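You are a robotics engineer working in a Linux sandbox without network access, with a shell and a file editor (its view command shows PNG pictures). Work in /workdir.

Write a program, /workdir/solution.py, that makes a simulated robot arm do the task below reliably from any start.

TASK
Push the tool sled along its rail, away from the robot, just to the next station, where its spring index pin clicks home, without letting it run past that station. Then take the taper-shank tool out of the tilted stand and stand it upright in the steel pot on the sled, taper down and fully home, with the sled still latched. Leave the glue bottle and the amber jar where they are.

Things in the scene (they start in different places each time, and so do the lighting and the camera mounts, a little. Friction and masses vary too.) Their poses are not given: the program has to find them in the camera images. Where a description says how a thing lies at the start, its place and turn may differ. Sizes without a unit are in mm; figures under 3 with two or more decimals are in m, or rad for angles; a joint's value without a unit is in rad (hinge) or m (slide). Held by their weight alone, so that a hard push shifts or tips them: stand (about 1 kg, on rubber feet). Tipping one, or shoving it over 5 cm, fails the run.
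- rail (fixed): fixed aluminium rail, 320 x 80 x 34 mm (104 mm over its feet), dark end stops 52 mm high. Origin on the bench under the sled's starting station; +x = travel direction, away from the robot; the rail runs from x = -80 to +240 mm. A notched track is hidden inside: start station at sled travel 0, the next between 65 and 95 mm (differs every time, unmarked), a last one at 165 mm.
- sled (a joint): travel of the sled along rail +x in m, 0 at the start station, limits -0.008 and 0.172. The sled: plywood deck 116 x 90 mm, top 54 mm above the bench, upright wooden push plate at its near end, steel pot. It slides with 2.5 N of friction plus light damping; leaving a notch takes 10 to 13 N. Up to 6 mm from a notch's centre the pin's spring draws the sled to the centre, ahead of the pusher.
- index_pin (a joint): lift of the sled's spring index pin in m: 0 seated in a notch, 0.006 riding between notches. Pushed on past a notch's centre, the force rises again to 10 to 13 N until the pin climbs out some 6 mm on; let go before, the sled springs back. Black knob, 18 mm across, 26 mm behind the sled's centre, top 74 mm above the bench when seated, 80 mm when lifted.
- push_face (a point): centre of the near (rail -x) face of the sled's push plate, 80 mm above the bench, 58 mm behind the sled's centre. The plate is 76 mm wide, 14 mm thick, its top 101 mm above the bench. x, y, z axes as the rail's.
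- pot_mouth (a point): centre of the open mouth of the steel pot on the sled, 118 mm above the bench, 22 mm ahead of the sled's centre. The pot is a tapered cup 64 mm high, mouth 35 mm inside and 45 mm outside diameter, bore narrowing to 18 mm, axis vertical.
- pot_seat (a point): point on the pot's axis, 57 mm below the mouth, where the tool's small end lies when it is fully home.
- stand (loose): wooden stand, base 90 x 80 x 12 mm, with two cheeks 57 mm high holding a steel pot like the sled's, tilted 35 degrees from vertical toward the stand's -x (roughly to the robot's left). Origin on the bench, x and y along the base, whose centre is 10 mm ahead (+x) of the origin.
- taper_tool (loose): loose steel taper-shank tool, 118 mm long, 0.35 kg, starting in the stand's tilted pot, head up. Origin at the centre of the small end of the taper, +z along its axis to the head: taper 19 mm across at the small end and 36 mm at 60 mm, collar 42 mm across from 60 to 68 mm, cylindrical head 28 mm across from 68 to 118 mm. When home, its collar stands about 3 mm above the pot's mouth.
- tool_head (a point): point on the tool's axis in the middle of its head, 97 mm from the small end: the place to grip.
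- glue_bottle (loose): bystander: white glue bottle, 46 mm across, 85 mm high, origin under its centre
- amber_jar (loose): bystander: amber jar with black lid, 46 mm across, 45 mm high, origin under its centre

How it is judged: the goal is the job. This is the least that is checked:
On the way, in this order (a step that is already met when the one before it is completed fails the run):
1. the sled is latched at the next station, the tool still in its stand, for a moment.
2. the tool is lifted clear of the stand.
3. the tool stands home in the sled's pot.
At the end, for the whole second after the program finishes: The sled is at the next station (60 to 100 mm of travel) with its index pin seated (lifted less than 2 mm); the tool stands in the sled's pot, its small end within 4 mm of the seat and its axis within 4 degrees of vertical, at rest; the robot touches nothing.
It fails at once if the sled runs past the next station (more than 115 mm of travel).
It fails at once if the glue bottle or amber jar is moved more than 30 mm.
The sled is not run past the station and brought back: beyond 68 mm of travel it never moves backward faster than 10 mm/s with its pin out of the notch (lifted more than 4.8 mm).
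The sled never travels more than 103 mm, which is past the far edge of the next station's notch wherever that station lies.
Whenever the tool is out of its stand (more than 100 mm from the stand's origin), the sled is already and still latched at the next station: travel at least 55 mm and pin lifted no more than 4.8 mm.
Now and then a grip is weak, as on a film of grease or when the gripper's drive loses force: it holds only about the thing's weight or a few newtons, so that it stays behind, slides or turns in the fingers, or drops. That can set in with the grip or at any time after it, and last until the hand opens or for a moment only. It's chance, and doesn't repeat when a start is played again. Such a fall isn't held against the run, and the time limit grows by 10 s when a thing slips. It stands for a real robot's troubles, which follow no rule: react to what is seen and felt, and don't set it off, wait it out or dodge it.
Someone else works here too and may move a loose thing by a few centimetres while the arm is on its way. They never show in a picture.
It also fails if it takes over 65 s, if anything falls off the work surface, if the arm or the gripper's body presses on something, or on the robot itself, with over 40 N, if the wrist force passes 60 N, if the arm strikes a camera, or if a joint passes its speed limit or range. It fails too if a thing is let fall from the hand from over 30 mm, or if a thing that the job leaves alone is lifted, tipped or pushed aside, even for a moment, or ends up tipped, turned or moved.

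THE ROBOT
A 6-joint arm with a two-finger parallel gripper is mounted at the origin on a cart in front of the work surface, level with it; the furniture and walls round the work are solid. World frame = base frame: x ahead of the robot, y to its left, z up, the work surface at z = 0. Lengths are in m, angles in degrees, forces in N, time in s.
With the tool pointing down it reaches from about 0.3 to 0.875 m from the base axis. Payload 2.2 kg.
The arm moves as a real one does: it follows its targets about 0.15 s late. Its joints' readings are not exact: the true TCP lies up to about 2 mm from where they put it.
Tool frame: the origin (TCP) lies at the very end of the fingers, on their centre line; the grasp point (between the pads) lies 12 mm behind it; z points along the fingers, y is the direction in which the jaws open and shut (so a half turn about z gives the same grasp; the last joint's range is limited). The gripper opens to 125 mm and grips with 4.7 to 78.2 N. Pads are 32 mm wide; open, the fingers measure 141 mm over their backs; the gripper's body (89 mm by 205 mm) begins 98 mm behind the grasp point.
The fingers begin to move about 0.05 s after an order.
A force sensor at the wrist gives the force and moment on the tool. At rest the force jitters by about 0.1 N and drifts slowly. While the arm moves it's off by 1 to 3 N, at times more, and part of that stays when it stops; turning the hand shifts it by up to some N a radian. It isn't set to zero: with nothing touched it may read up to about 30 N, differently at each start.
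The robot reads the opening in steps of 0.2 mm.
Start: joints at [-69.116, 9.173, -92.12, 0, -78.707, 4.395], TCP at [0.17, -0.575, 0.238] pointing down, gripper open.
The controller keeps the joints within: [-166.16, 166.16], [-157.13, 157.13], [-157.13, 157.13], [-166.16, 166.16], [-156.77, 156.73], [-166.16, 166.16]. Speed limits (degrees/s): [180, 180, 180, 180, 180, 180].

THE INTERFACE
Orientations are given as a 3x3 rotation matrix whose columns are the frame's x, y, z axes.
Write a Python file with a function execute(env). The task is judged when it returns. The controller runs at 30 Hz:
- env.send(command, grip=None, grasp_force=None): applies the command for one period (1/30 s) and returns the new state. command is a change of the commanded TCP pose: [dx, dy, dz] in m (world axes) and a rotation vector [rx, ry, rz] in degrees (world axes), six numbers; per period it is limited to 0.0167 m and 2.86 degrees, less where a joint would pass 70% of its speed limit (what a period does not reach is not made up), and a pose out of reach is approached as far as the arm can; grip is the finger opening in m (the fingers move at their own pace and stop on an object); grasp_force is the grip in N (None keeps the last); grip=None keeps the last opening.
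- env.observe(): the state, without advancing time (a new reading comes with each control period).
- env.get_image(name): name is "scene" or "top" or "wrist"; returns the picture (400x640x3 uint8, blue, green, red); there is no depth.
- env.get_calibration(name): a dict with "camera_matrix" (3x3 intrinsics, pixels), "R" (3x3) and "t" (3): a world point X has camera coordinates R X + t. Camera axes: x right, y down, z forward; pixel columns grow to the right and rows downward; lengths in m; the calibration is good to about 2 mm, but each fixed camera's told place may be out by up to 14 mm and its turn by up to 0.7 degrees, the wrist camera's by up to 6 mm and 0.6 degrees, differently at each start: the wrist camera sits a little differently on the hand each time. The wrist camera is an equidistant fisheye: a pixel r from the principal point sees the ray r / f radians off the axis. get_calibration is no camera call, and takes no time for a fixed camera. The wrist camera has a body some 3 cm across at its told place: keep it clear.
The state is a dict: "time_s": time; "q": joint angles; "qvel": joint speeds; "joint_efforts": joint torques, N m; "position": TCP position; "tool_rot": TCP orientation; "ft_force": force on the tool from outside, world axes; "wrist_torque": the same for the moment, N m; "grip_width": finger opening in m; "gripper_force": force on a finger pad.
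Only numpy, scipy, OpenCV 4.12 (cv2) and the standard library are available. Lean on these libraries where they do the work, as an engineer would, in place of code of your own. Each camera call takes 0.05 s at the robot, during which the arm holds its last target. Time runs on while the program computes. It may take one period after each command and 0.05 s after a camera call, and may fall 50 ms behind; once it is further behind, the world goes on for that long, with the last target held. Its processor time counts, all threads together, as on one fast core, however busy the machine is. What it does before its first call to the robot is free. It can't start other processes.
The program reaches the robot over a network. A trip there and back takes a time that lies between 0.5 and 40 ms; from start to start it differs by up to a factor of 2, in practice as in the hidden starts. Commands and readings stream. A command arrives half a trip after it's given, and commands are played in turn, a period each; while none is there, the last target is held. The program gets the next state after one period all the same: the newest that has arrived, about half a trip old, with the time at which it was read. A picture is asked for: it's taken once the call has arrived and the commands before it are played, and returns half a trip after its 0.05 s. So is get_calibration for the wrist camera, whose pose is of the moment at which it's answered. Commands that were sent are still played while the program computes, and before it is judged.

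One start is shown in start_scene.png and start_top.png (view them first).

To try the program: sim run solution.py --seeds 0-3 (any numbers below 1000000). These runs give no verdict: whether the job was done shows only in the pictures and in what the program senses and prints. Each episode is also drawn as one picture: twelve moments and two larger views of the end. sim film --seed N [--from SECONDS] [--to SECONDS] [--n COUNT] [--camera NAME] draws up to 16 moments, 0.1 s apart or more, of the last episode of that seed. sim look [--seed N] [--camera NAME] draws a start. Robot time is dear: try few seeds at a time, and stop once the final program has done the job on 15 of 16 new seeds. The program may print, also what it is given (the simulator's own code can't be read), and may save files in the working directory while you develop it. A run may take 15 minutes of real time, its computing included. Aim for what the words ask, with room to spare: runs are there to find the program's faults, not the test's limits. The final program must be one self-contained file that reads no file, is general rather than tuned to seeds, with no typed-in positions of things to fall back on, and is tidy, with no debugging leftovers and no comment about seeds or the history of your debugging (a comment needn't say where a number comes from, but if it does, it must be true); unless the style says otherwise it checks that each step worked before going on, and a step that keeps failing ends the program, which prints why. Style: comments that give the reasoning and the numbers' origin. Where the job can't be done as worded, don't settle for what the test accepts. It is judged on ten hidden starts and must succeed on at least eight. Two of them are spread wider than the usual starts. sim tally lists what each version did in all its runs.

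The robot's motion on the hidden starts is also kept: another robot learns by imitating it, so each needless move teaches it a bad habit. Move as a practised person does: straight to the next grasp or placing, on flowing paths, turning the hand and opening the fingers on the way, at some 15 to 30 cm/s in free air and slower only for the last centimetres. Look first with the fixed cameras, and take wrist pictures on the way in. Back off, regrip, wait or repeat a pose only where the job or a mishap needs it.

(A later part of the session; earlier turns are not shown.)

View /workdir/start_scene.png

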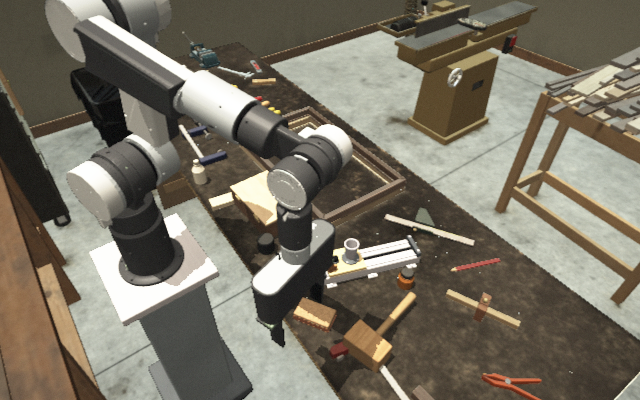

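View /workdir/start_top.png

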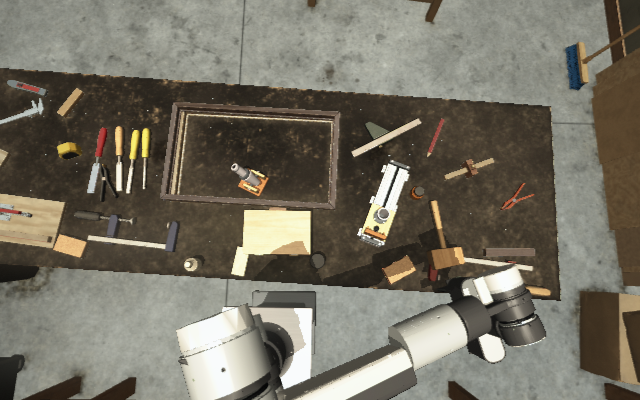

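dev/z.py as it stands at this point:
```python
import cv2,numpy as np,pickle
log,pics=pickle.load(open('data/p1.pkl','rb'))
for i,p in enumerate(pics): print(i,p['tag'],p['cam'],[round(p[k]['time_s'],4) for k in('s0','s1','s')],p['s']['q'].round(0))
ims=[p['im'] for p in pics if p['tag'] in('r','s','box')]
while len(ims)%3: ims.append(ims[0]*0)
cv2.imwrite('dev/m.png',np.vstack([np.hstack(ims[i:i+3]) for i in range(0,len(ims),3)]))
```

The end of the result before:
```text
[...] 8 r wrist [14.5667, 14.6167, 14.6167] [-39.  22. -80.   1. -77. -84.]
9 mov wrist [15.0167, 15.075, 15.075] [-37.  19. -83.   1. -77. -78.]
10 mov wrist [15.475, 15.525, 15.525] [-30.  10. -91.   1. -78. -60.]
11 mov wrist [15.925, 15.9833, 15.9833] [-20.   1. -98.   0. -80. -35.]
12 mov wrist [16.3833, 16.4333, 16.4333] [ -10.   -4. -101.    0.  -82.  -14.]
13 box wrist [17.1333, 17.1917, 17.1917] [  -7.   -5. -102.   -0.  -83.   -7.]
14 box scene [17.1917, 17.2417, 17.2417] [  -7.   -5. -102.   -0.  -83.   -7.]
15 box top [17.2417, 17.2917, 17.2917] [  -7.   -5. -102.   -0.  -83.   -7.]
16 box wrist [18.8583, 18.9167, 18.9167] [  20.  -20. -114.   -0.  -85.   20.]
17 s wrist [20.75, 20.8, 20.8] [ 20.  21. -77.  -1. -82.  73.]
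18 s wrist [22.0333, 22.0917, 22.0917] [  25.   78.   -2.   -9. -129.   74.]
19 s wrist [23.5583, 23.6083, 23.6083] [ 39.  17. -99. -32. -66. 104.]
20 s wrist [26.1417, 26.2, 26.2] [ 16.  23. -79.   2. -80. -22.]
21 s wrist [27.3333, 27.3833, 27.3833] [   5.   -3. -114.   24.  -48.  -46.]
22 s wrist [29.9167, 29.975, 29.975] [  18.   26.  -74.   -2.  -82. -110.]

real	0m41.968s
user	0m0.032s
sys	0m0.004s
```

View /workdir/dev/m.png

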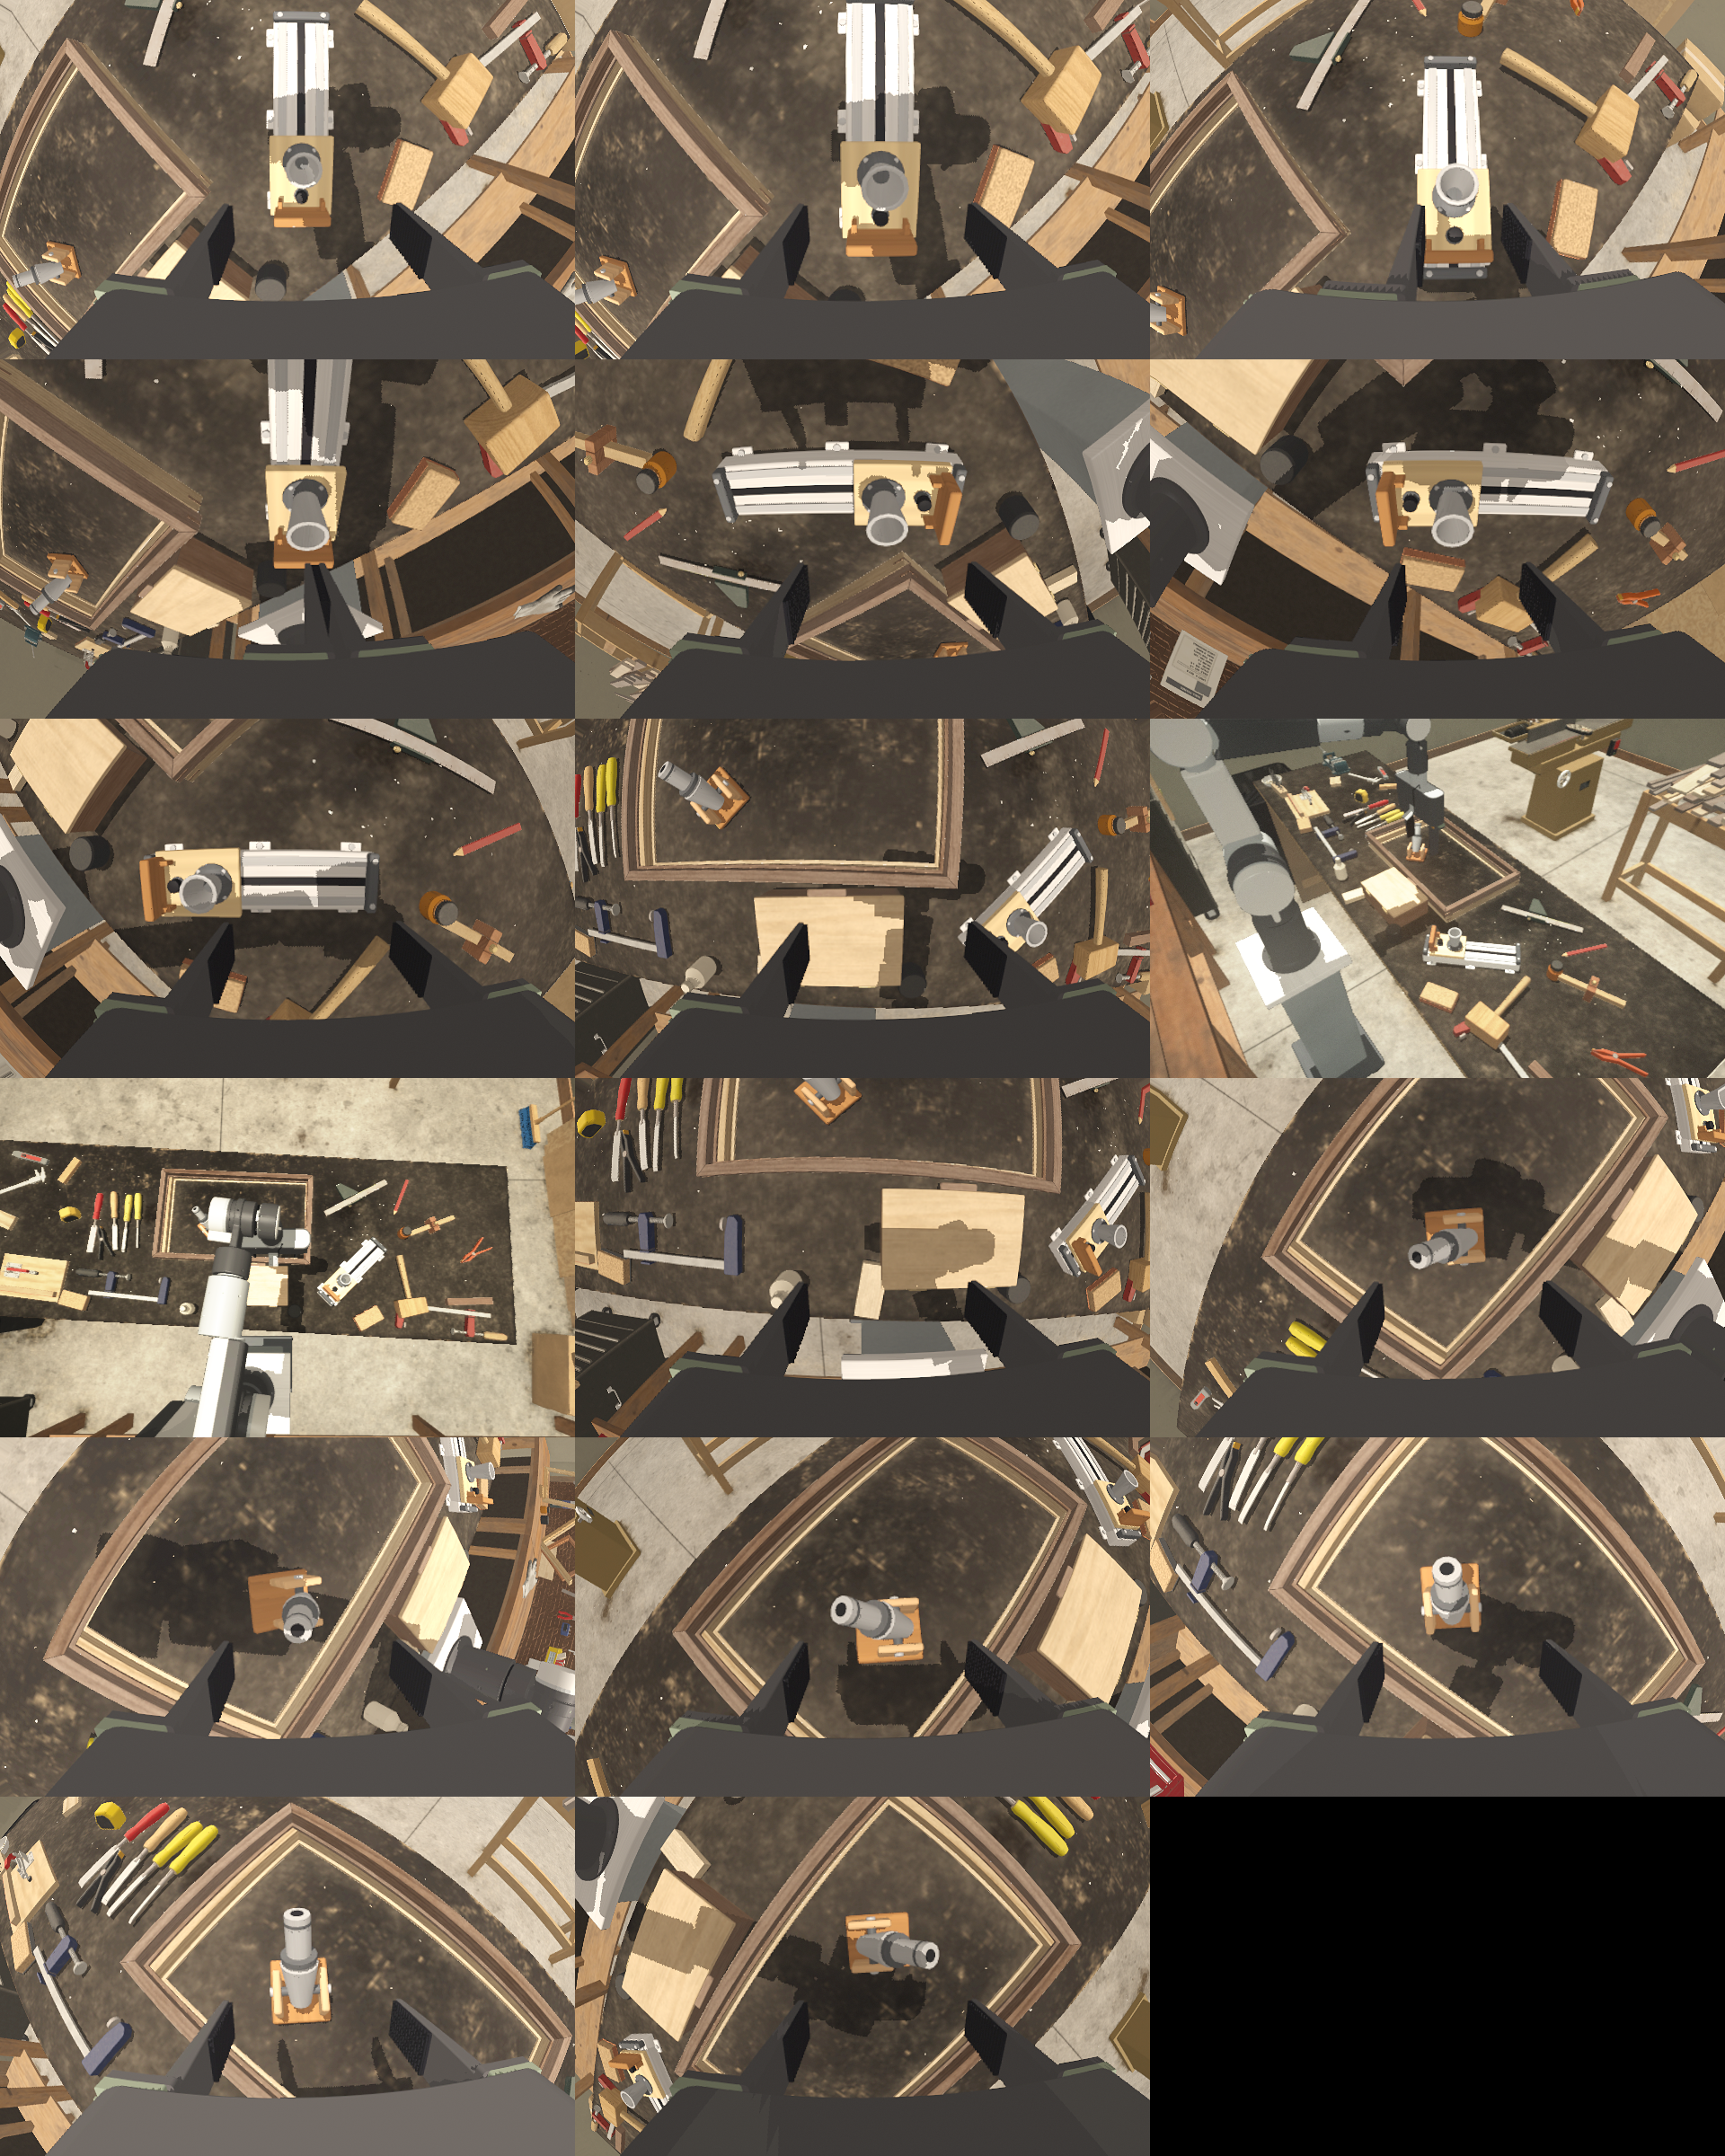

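```bash
cd /workdir; cat > dev/kin.py <<'E'
import cv2,numpy as np,pickle
from scipy.spatial.transform import Rotation as Ro
from scipy.optimize import least_squares
np.set_printoptions(precision=4,suppress=True,linewidth=150)
log,pics=pickle.load(open('data/p1.pkl','rb'))
S=[l[0] for l in log][::4]
Q=np.radians([s['q'] for s in S]);P=np.array([s['position'] for s in S]);R=np.array([s['tool_rot'] for s in S])
import itertools
ax={'x':np.eye(3)[0],'y':np.eye(3)[1],'z':np.eye(3)[2]}
best=[]
for sg in itertools.product([1,-1],repeat=5):
    A=[ax['z'],sg[0]*ax['y'],sg[1]*ax['y'],sg[2]*ax['z'],sg[3]*ax['y'],sg[4]*ax['z']]
    r=Ro.identity(len(Q))
    for i in range(6): r=r*Ro.from_rotvec(Q[:,i:i+1]*A[i])
    e=r.inv()*Ro.from_matrix(R); m=e.mean(); best.append(((e*m.inv()).magnitude().max(),sg,m.as_matrix(),A))
best.sort(key=lambda b:b[0]); print(best[0][:3])
A=best[0][3]; r=Ro.identity(len(Q)); M=[np.tile(np.eye(3),(len(Q),1,1))]
for i in range(6): r=r*Ro.from_rotvec(Q[:,i:i+1]*A[i]); M.append(r.as_matrix())
M=np.concatenate(M,2).reshape(-1,21); x=np.linalg.lstsq(M,P.ravel(),rcond=1e-6)[0]; print(x.reshape(7,3),abs(M@x-P.ravel()).max())
for p in pics:
    if p['cam']!='wrist':continue
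    c=p['c'];s=p['s'];C=-c['R'].T@c['t']
    print(p['tag'],s['tool_rot'].T@(C-s['position']),Ro.from_matrix(s['tool_rot'].T@c['R'].T).as_euler('ZXY',degrees=True),s['ft_force'],s['wrist_torque'],s['grip_width'])
for l in log[55:66]: print(l[0]['time_s'],l[0]['position']-l[1],l[0]['ft_force'])
E
python3 dev/kin.py
cat > dev/z.py <<'E'
import cv2,numpy as np,pickle
log,pics=pickle.load(open('data/p1.pkl','rb'))
def cr(i,u,v,w=100,h=80,k=4): return cv2.resize(pics[i]['im'][v-h:v+h,u-w:u+w],None,fx=k,fy=k,interpolation=cv2.INTER_CUBIC)
cv2.imwrite('dev/m.png',np.vstack([np.hstack([cr(3,340,215),cr(7,300,150)]),np.hstack([cr(19,330,200),cr(21,330,180)]),np.hstack([cr(18,320,180),cr(22,350,160)])]))
cv2.imwrite('dev/m2.png',np.vstack([cr(i,340,280,200,70,4) for i in (3,4,5)]))
E
python3 dev/z.py
```

View /workdir/dev/m.png

View /workdir/dev/m2.png

```text
(np.float64(8.183098303405736e-16), (1, -1, 1, -1, 1), array([[-1., -0., -0.],
       [ 0., -1.,  0.],
       [-0., -0.,  1.]]))
[[-0.      0.      0.1698]
 [ 0.      0.0053  0.1698]
 [-0.      0.0053  0.4041]
 [ 0.      0.0053  0.2722]
 [-0.     -0.0309  0.2722]
 [ 0.     -0.0309  0.1967]
 [ 0.      0.      0.1967]] 1.6930901125533637e-15
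start [ 0.0808 -0.0178 -0.2052] [ 90.0244 -14.5916   0.0628] [  3.6144   7.3747 -12.1286] [ 0.245  -0.0101  0.0571] 0.12509499999999998
r [ 0.0807 -0.0178 -0.2052] [ 90.025  -14.5918   0.0646] [  0.1382   7.4196 -12.6338] [0.224  0.1184 0.0634] 0.12509499999999998
r [ 0.0807 -0.0178 -0.2052] [ 90.0268 -14.5931   0.0623] [  0.133    7.0553 -12.4492] [0.2225 0.0996 0.0609] 0.12509499999999998
r [ 0.0808 -0.0178 -0.2052] [ 90.0231 -14.5925   0.065 ] [  1.0504   6.5059 -15.6771] [0.8469 0.8135 0.124 ] 0.060085
r [ 0.0807 -0.0178 -0.2052] [ 90.0225 -14.5909   0.0632] [ 0.6589  6.5602 -8.8141] [-0.5817 -0.7048 -0.0445] 0.000394
r [ 0.0807 -0.0178 -0.2052] [ 90.0224 -14.5931   0.0633] [ 8.8255  2.0918 -9.283 ] [-0.4501  0.4221  0.0096] 0.12509499999999998
r [ 0.0807 -0.0178 -0.2052] [ 90.0232 -14.5937   0.0639] [-4.0627 -1.5147 -9.4023] [ 0.5494 -0.5527  0.0147] 0.090029
r [ 0.0808 -0.0178 -0.2052] [ 90.0227 -14.5938   0.0662] [ -4.1458  -1.7317 -12.418 ] [-0.1271  0.1005  0.0565] 0.12509499999999998
mov [ 0.0808 -0.0178 -0.2052] [ 90.0221 -14.5933   0.065 ] [ -5.3955  -0.5871 -12.0061] [-0.1475  0.1582  0.0367] 0.12509499999999998
mov [ 0.0807 -0.0178 -0.2052] [ 90.0254 -14.5918   0.0614] [ -5.3937   0.246  -12.7942] [-0.0818  0.1444  0.0317] 0.12509499999999998
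mov [ 0.0807 -0.0178 -0.2052] [ 90.0248 -14.5932   0.0643] [ -4.4143   2.6368 -12.0526] [0.064  0.2137 0.0286] 0.12509499999999998
mov [ 0.0807 -0.0178 -0.2052] [ 90.0245 -14.5945   0.0628] [ -5.5122   2.1581 -12.1689] [0.0905 0.1967 0.042 ] 0.12509499999999998
box [ 0.0807 -0.0178 -0.2052] [ 90.0221 -14.5931   0.0644] [ -3.7136   3.4818 -12.2292] [0.0408 0.1821 0.0448] 0.12509499999999998
box [ 0.0807 -0.0178 -0.2052] [ 90.0227 -14.5921   0.0626] [ -3.7469   3.7165 -12.4636] [0.0373 0.1686 0.0391] 0.12509499999999998
s [ 0.0808 -0.0178 -0.2052] [ 90.025  -14.5914   0.0624] [  1.1792   7.2385 -12.3311] [0.2491 0.0791 0.0629] 0.12509499999999998
s [ 0.0807 -0.0178 -0.2052] [ 90.0238 -14.5936   0.0658] [  0.475    6.8636 -13.7355] [ 0.86   -0.7165 -0.0353] 0.12509499999999998
s [ 0.0807 -0.0178 -0.2052] [ 90.0251 -14.5923   0.0616] [  1.9378   6.5138 -15.3494] [0.8935 0.7654 0.1485] 0.12509499999999998
s [ 0.0807 -0.0178 -0.2052] [ 90.0234 -14.5986   0.0631] [ -4.7162  -0.9437 -11.9931] [-0.1388 -0.0033  0.0526] 0.12509499999999998
s [ 0.0808 -0.0178 -0.2052] [ 90.0216 -14.5921   0.0629] [ -3.7454  -0.0409 -15.3475] [-0.7786  0.7936  0.0764] 0.12509499999999998
s [ 0.0807 -0.0178 -0.2052] [ 90.0261 -14.5918   0.0641] [  3.7991  -5.8962 -12.2496] [-0.0307 -0.2667  0.0811] 0.12509499999999998
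1.975 [-0.0001 -0.0054  0.0054] [  0.335    6.9652 -12.5153]
2.0083 [-0.     -0.0054  0.0054] [  0.411    7.1358 -12.4951]
2.0417 [ 0.     -0.0055  0.0055] [  0.3173   7.1239 -12.6461]
2.075 [ 0.0001 -0.0056  0.0055] [  0.3174   7.0966 -12.6989]
2.1083 [ 0.0001 -0.0056  0.0055] [  0.0767   7.2183 -12.5599]
2.1417 [ 0.0003 -0.0056  0.0055] [  0.2028   7.4345 -12.5028]
2.175 [ 0.0004 -0.0057  0.0055] [  0.0858   7.1618 -12.6497]
2.2083 [ 0.0004 -0.0058  0.0056] [ -0.0793   7.2187 -12.5172]
2.2417 [ 0.0004 -0.0058  0.0056] [  0.0846   7.1254 -12.4719]
2.325 [ 0.0006 -0.0056  0.0063] [  0.2453   7.294  -12.574 ]
2.3583 [ 0.0007 -0.0056  0.0083] [  0.1011   7.4843 -12.6652]
```

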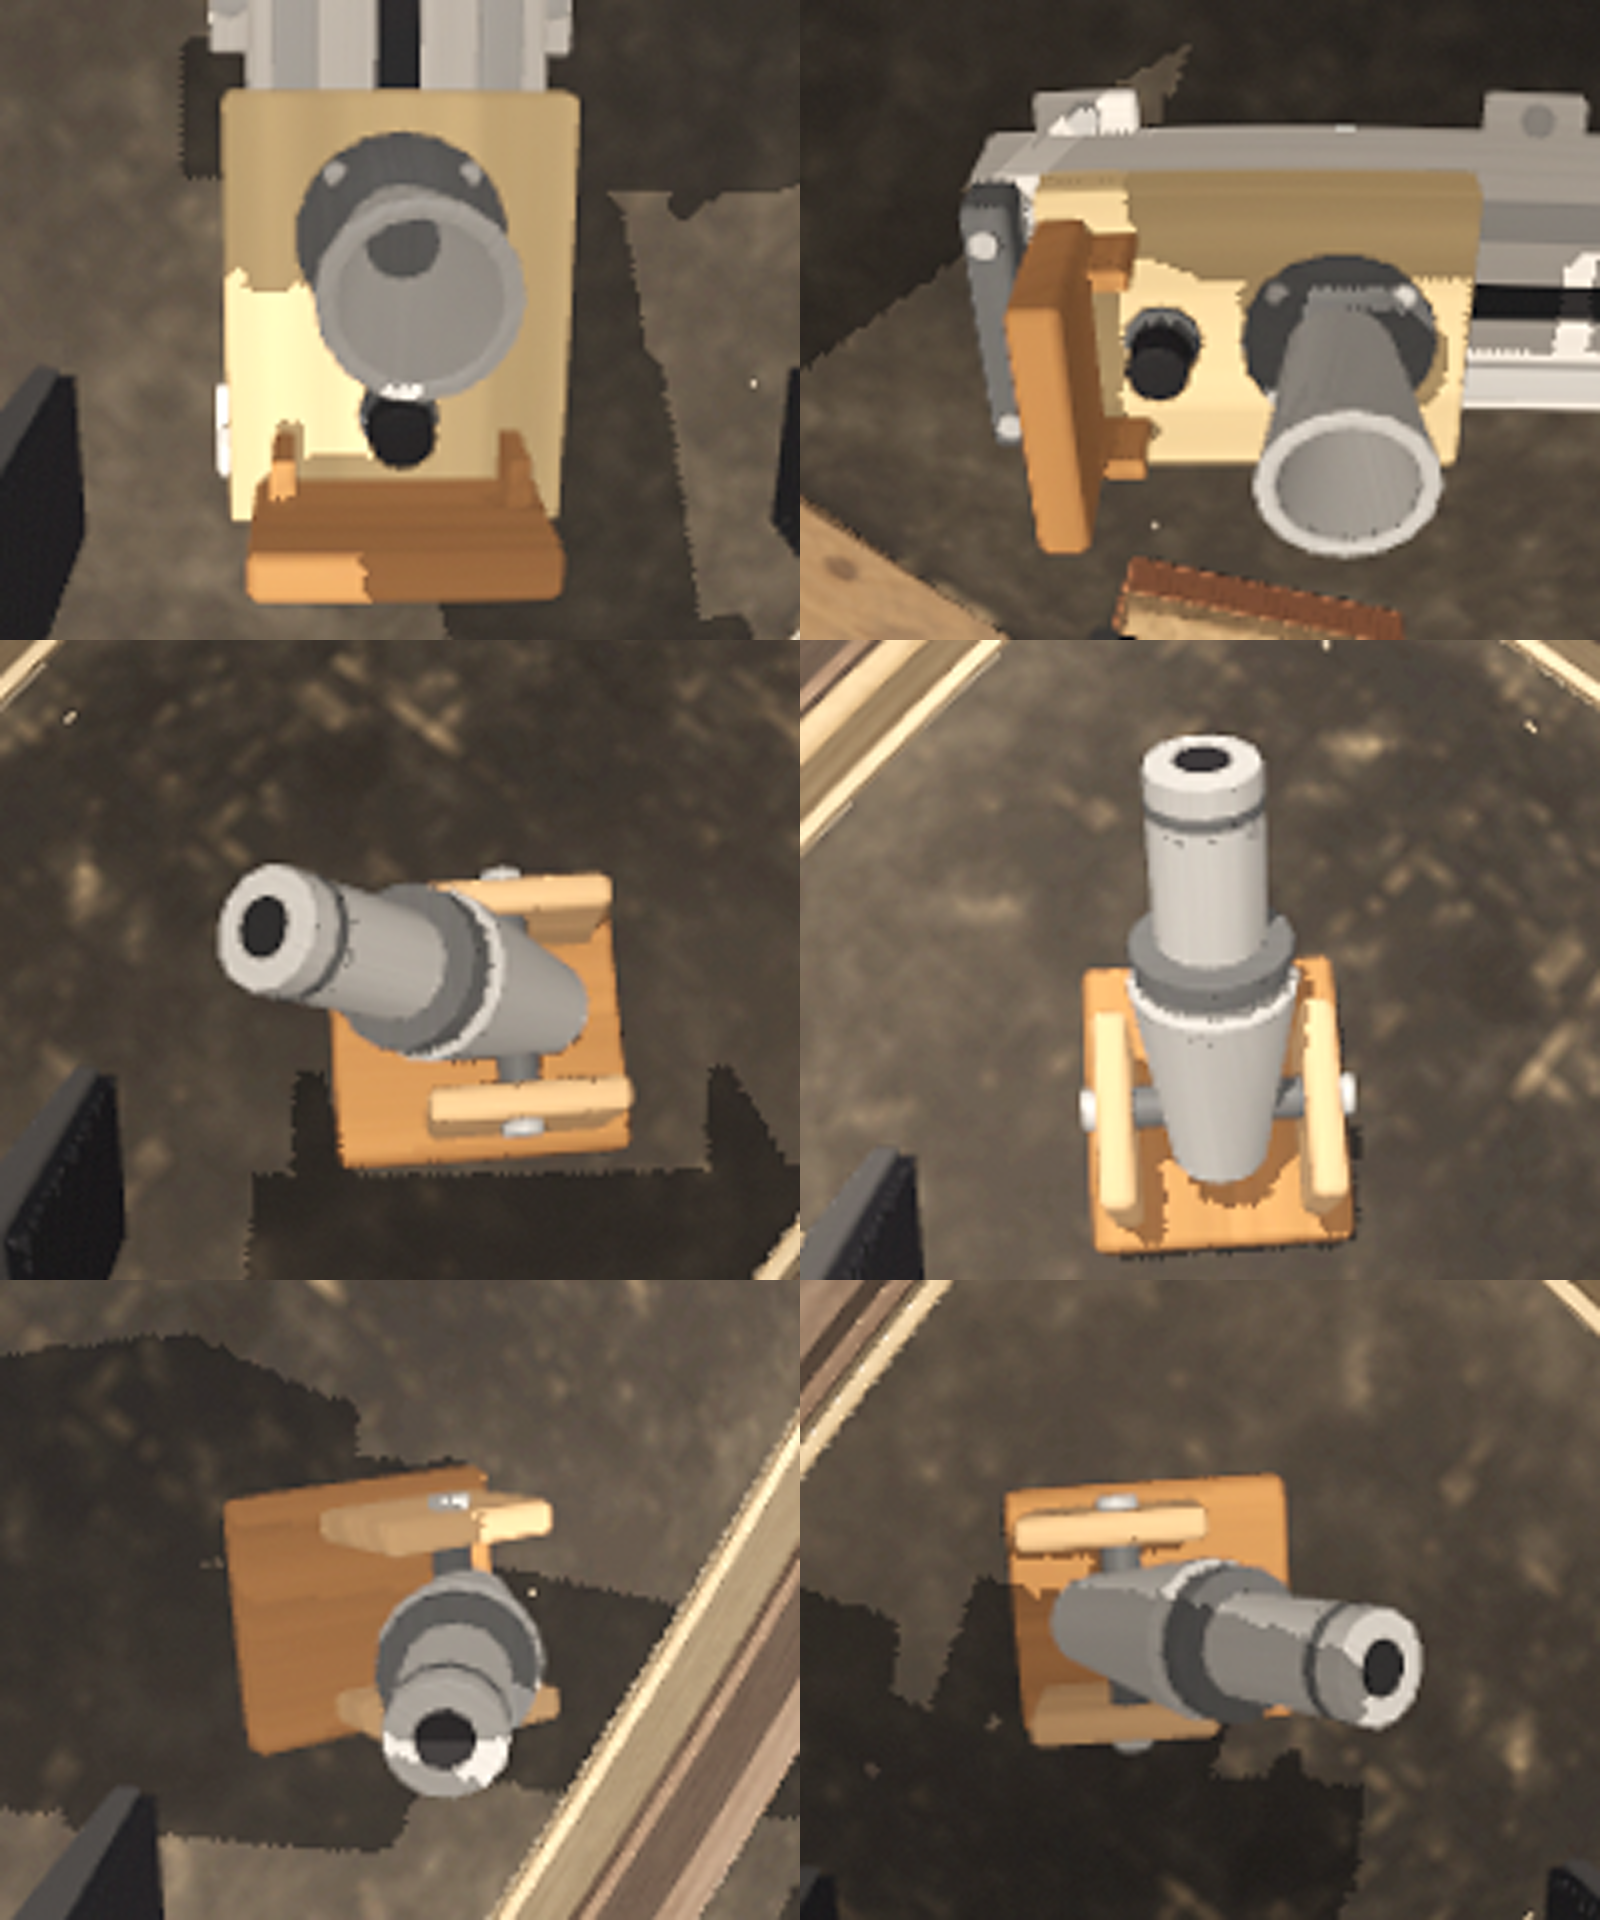

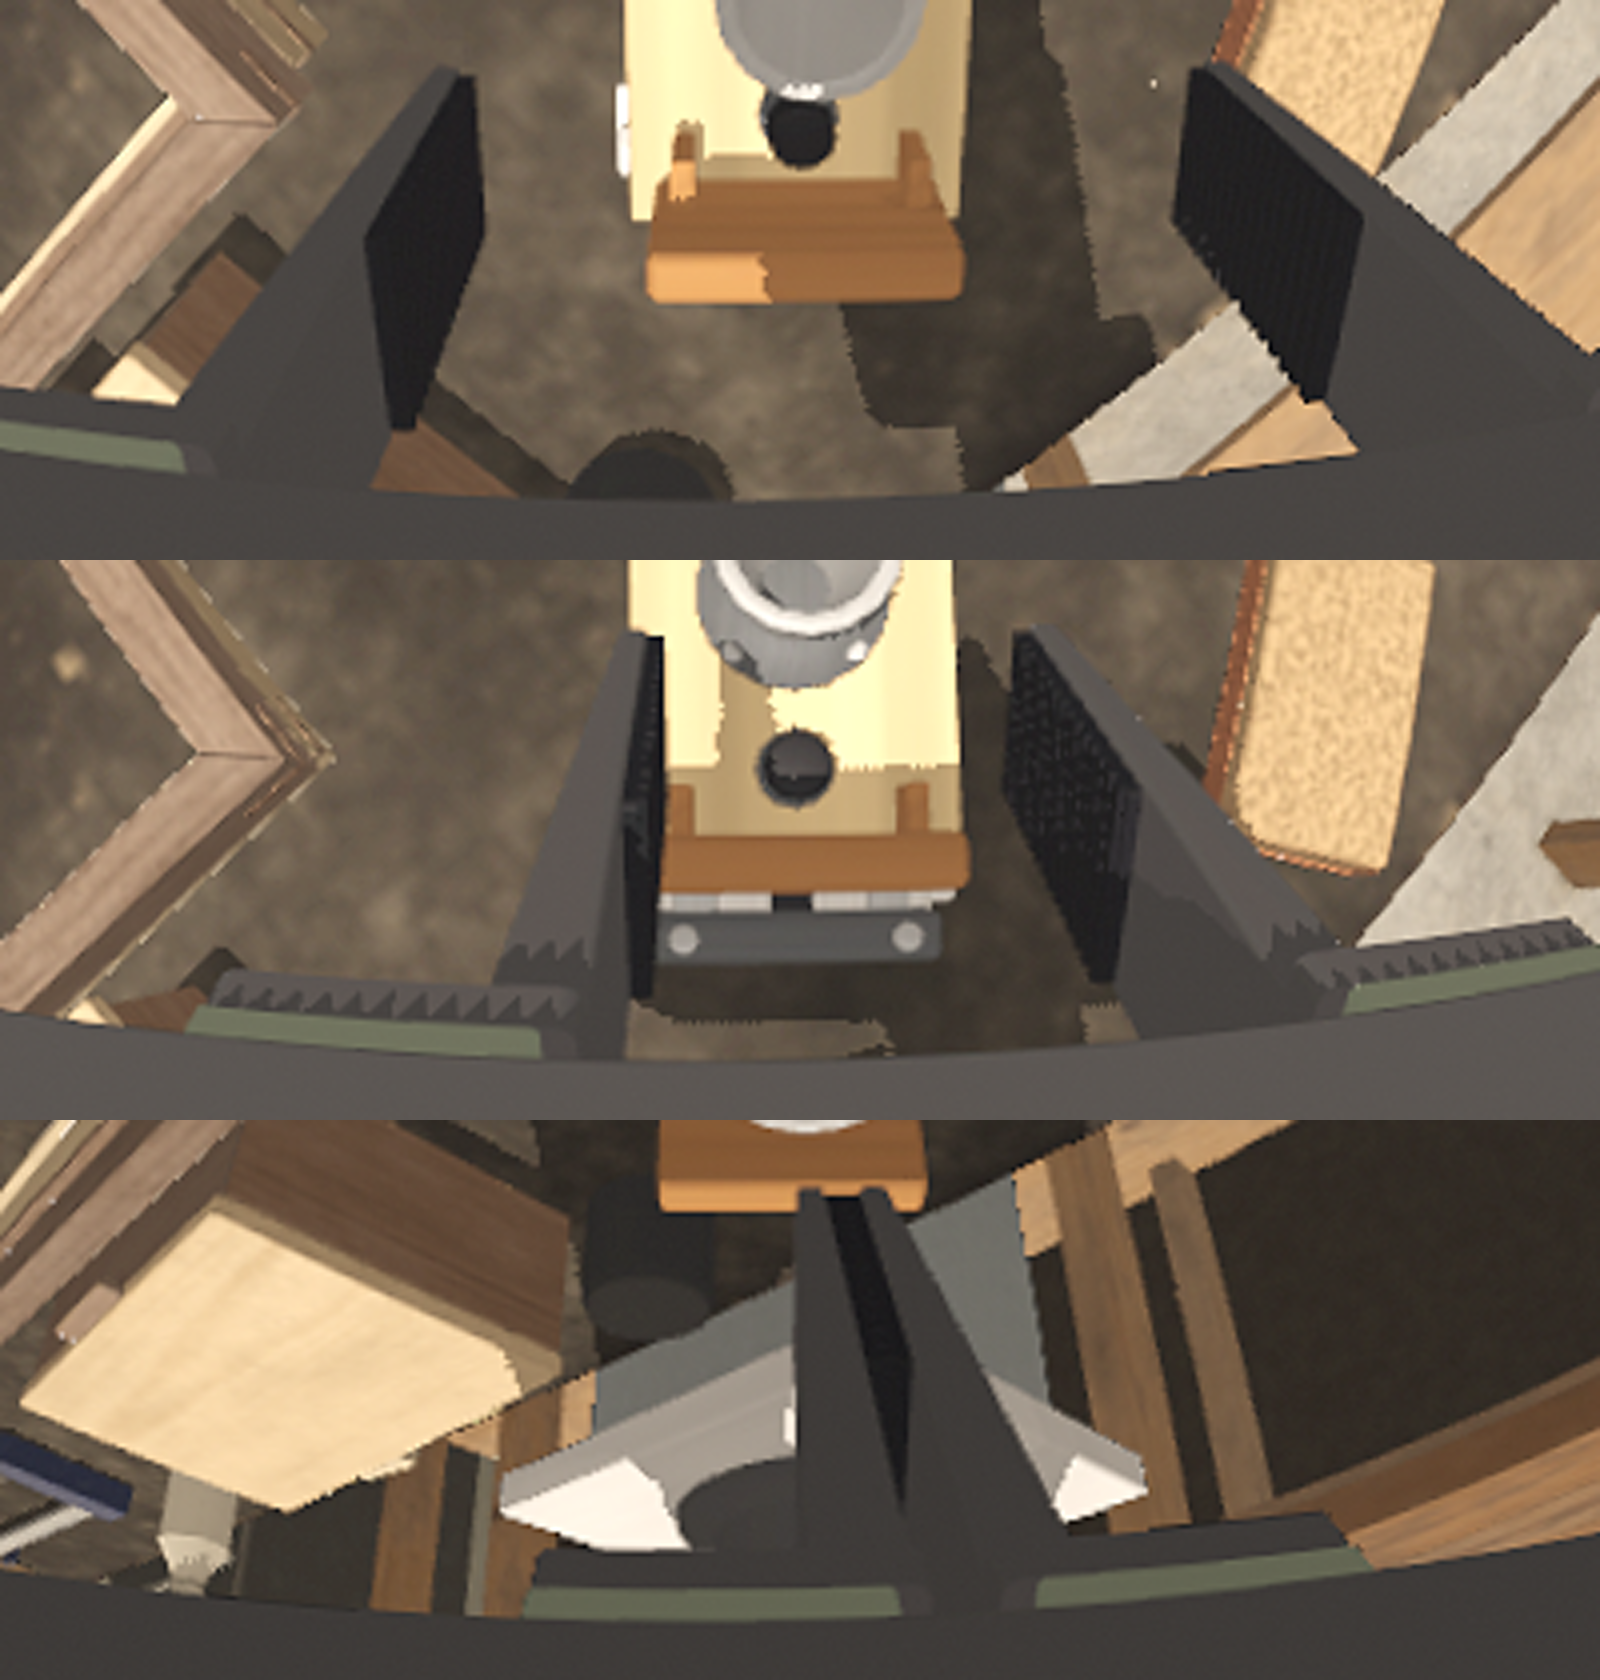

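```bash
cd /workdir; cat > dev/vis0.py <<'E'
import cv2,numpy as np
from scipy.spatial.transform import Rotation
MM=1e-3
def pose(p=(0,0,0),rv=(0,0,0)):
    T=np.eye(4);T[:3,:3]=Rotation.from_rotvec(rv).as_matrix();T[:3,3]=p;return T
def apply(T,P): return P@T[:3,:3].T+T[:3,3]
def unit(v): return v/np.linalg.norm(v,axis=-1,keepdims=True)
def box(x,y,z):
    ring=[(x[0],y[0]),(x[1],y[0]),(x[1],y[1]),(x[0],y[1])]
    return MM*np.array([[(a,b,h) for a,b in ring] for h in z],float)
def cone(z,d,at=np.eye(4)):
    a=np.arange(24)*np.pi/12
    return apply(at,MM*np.array([np.c_[k/2*np.cos(a),k/2*np.sin(a),np.full(24,h)] for h,k in zip(z,d)]))
class Model:
    def __init__(s,solids,counts=None):
        A,B,N1,N2,pl,first=[],[],[],[],[],[];own=[]
        for j,(lo,hi) in enumerate(solids):
            lo2,hi2=np.roll(lo,-1,0),np.roll(hi,-1,0)
            side=unit(np.cross(lo2-lo,hi-lo)); up=np.tile(unit(np.cross(lo[1]-lo[0],lo[2]-lo[1])),(len(lo),1))
            A+=[lo,hi,lo];B+=[lo2,hi2,hi];N1+=[side]*3;N2+=[-up,up,np.roll(side,1,0)];own+=[j]*3*len(lo)
            n=np.vstack([side,-up[0],up[0]]);first.append(sum(map(len,pl)));pl.append(np.c_[n,(n*np.vstack([lo,lo[0],hi[0]])).sum(1)])
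        A,B,N1,N2=map(np.vstack,(A,B,N1,N2))
        s.counts=counts if counts is not None else np.maximum(1,np.round(np.linalg.norm(B-A,axis=1)/.004)).astype(int)
        i=np.repeat(np.arange(len(A)),s.counts);u=np.concatenate([(np.arange(c)+.5)/c for c in s.counts])
        s.P=A[i]+(B-A)[i]*u[:,None];s.T=unit(B-A)[i];s.N1=N1[i];s.N2=N2[i];s.pl=np.vstack(pl);s.first=first;s.own=np.array(own)[i]
    def hidden(s,P,eye):
        h=P@s.pl[:,:3].T-s.pl[:,3]+.0002; r=unit(eye-P)@s.pl[:,:3].T; t=-h/np.where(abs(r)<1e-9,1e-9,r)
        a=np.maximum.reduceat(np.where(r<=-1e-9,t,0),s.first,1).clip(0); b=np.minimum.reduceat(np.where(r>-1e-9,t,9),s.first,1)
        return (b>a).any(1)
    def outline(s,eye):
        v=eye-s.P; i=np.flatnonzero(((v*s.N1).sum(1)>0)!=((v*s.N2).sum(1)>0)); return i[~s.hidden(s.P[i],eye)]
def proj(K,X,fish=True):
    if fish:
        r=np.hypot(X[:,0],X[:,1])+1e-12; k=np.arctan2(r,X[:,2])/r
    else: k=1/X[:,2]
    return X[:,:2]*k[:,None]*K[0,0]+K[:2,2]
def feat(im):
    f=im.astype(np.float32)+8; S=f.sum(2)
    return cv2.GaussianBlur(np.dstack([np.sqrt(S/765)*2,4*(f[...,2]-f[...,0])/(S+60)]),(0,0),.6)
def edges(F,uv,n,r):
    o=np.arange(-r-.5,r+.6,.5); g=(uv[:,None]+n[:,None]*o[None,:,None]).astype(np.float32)
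    pr=cv2.remap(F,g,None,cv2.INTER_LINEAR,borderMode=cv2.BORDER_REPLICATE); d=np.linalg.norm(pr[:,2:]-pr[:,:-2],axis=2); o=o[1:-1]
    pk=(d[:,1:-1]>=d[:,2:])&(d[:,1:-1]>=d[:,:-2]); sc=np.minimum(d[:,1:-1],.15)*pk*np.exp(-.5*(o[1:-1]/(.6*r))**2)
    j=sc.argmax(1)+1;i=np.arange(len(j)); a,b,c=d[i,j-1],d[i,j],d[i,j+1]
    return o[j]+.25*(a-c)/np.minimum(a-2*b+c,-1e-6),(sc.max(1)>0)&(b>.035)
E
cat > dev/ba.py <<'E'
import sys;sys.path.insert(0,'dev')
from vis0 import *
import pickle
from scipy.optimize import least_squares
np.set_printoptions(precision=2,suppress=True,linewidth=150)
log,pics=pickle.load(open('data/p1.pkl','rb'))
par=dict(hx=0,hy=0,hz=0,ha=0,hb=0,hc=0,f=0,cx=0,cy=0,rx=422,ry=-348,rz=0,ryaw=-45,sx=655,sy=165,sz=0,syaw=-140,
 seatx=12,seatz=28,ch0=-28,ch1=28,chi=28,cho=38,b0=0,hole=12,fl=56,flz=58,gro=5.5,padL=42,padT=2.5,padz=0,padw=16,pady=0,deckz=42,potb=28,potz=-7,gz0=106,gz1=109)
import os,json
if os.path.exists('dev/par.json'): par.update(json.load(open('dev/par.json')))
def rail(p):
    pot=pose([.022,0,0])
    return [box((-80,240),(-40,40),(0,34)),box((-68,228),(-p['gro'],p['gro']),(33,34.3)),box((-58,58),(-45,45),(p['deckz'],54)),box((-58,-44),(-38,38),(54,101)),
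      cone((54,p['flz']),(p['fl'],)*2,pot),cone((54,118),(p['potb'],45),pot),cone((117.9,118.1),(35,35),pot),cone((64,74),(18,18),pose([-.026,0,0])),box((-80,-68),(-40,40),(34,52)),box((228,240),(-40,40),(34,52))]
def stand(p):
    at=pose([p['seatx']*MM,0,p['seatz']*MM],[0,-np.radians(35),0])
    return [box((-35,55),(-40,40),(p['b0'],12)),box((p['ch0'],p['ch1']),(p['chi'],p['cho']),(12,57)),box((p['ch0'],p['ch1']),(-p['cho'],-p['chi']),(12,57)),
      cone((p['potz'],57),(p['potb'],45),at),cone((60,68),(42,42),at),cone((68,118),(28,28),at),cone((118,118.2),(p['hole'],)*2,at)]
def pads(p,w):
    w=w*500+p['pady'];x=(-p['padw'],p['padw']);z=(-p['padL'],p['padz'])
    return [box(x,(w,w+p['padT']),z),box(x,(-w-p['padT'],-w),z)]
def hand(s):
    T=np.eye(4);T[:3,:3]=s['tool_rot'];T[:3,3]=s['position'];return T
def cam(pic,p):
    c=pic['c'];T=np.eye(4);T[:3,:3]=c['R'];T[:3,3]=c['t'];K=c['camera_matrix'].copy();K[0,0]+=p['f'];K[:2,2]+=[p['cx'],p['cy']]
    return pose(np.array([p['hx'],p['hy'],p['hz']])*MM,np.radians([p['ha'],p['hb'],p['hc']]))@T,K
def obj(k,pic,p):
    if k=='p': return pads(p,pic['s']['grip_width']),hand(pic['s'])
    return (rail if k=='r' else stand)(p),pose(np.array([p[k+a] for a in 'xyz'])*MM,[0,0,np.radians(p[k+'yaw'])])
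items=[(pic['tag'],pic) for pic in pics if pic['tag'] in 'rs']
pitems=[('p',pics[i]) for i in (1,3,4,6,7,19)]
for pic in pics: pic['F']=feat(pic['im'])
def meas(k,pic,p,r):
    S,T=obj(k,pic,p);m=Model(S);C,K=cam(pic,p);M=C@T;i=m.outline(np.linalg.inv(M)[:3,3])
    uv=proj(K,apply(M,m.P[i]));t=unit(proj(K,apply(M,m.P[i]+1e-4*m.T[i]))-uv);n=t[:,::-1]*[1,-1]
    d,ok=edges(pic['F'],uv,n,r); ok&=(uv[:,1]>3)&(uv[:,1]<330)
    return m.counts,i[ok],(uv+n*d[:,None])[ok],n[ok],uv
def solve(keys,items,r):
    ms=[meas(k,pic,par,r) for k,pic in items];x0=np.array([par[k] for k in keys],float)
    def res(x):
        p=dict(par);p.update(zip(keys,x));out=[.3*(x-x0)];cache={}
        for (k,pic),(cn,i,e,n,_) in zip(items,ms):
            S,T=obj(k,pic,p);C,K=cam(pic,p)
            if k=='p' or k not in cache: cache[k]=Model(S,cn)
            out.append(((proj(K,apply(C@T,cache[k].P[i]))-e)*n).sum(1))
        return np.concatenate(out)
    o=least_squares(res,x0,loss='cauchy',f_scale=max(.4,r/5),max_nfev=8);par.update(zip(keys,map(float,o.x)));print(r,np.median(abs(o.fun)))
def draw(its,fn='dev/m.png'):
    ims=[]
    for k,pic in its:
        uv=meas(k,pic,par,3)[4];c=np.median(uv,0).astype(int);c=np.clip(c,[110,80],[530,320]);a=cv2.resize(pic['im'][c[1]-80:c[1]+80,c[0]-110:c[0]+110],None,fx=3,fy=3,interpolation=cv2.INTER_CUBIC)
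        for q in (uv-c+[110.5,80.5])*3-.5: cv2.circle(a,tuple(np.round(q).astype(int)),1,(0,255,0),-1)
        ims.append(a)
    while len(ims)%3: ims.append(ims[0]*0)
    cv2.imwrite(fn,np.vstack([np.hstack(ims[i:i+3]) for i in range(0,len(ims),3)]))
if __name__=='__main__':
    draw(items[1:6:2]+items[7:]+pitems[1:4])
E
python3 dev/ba.py
```

View /workdir/dev/m.png

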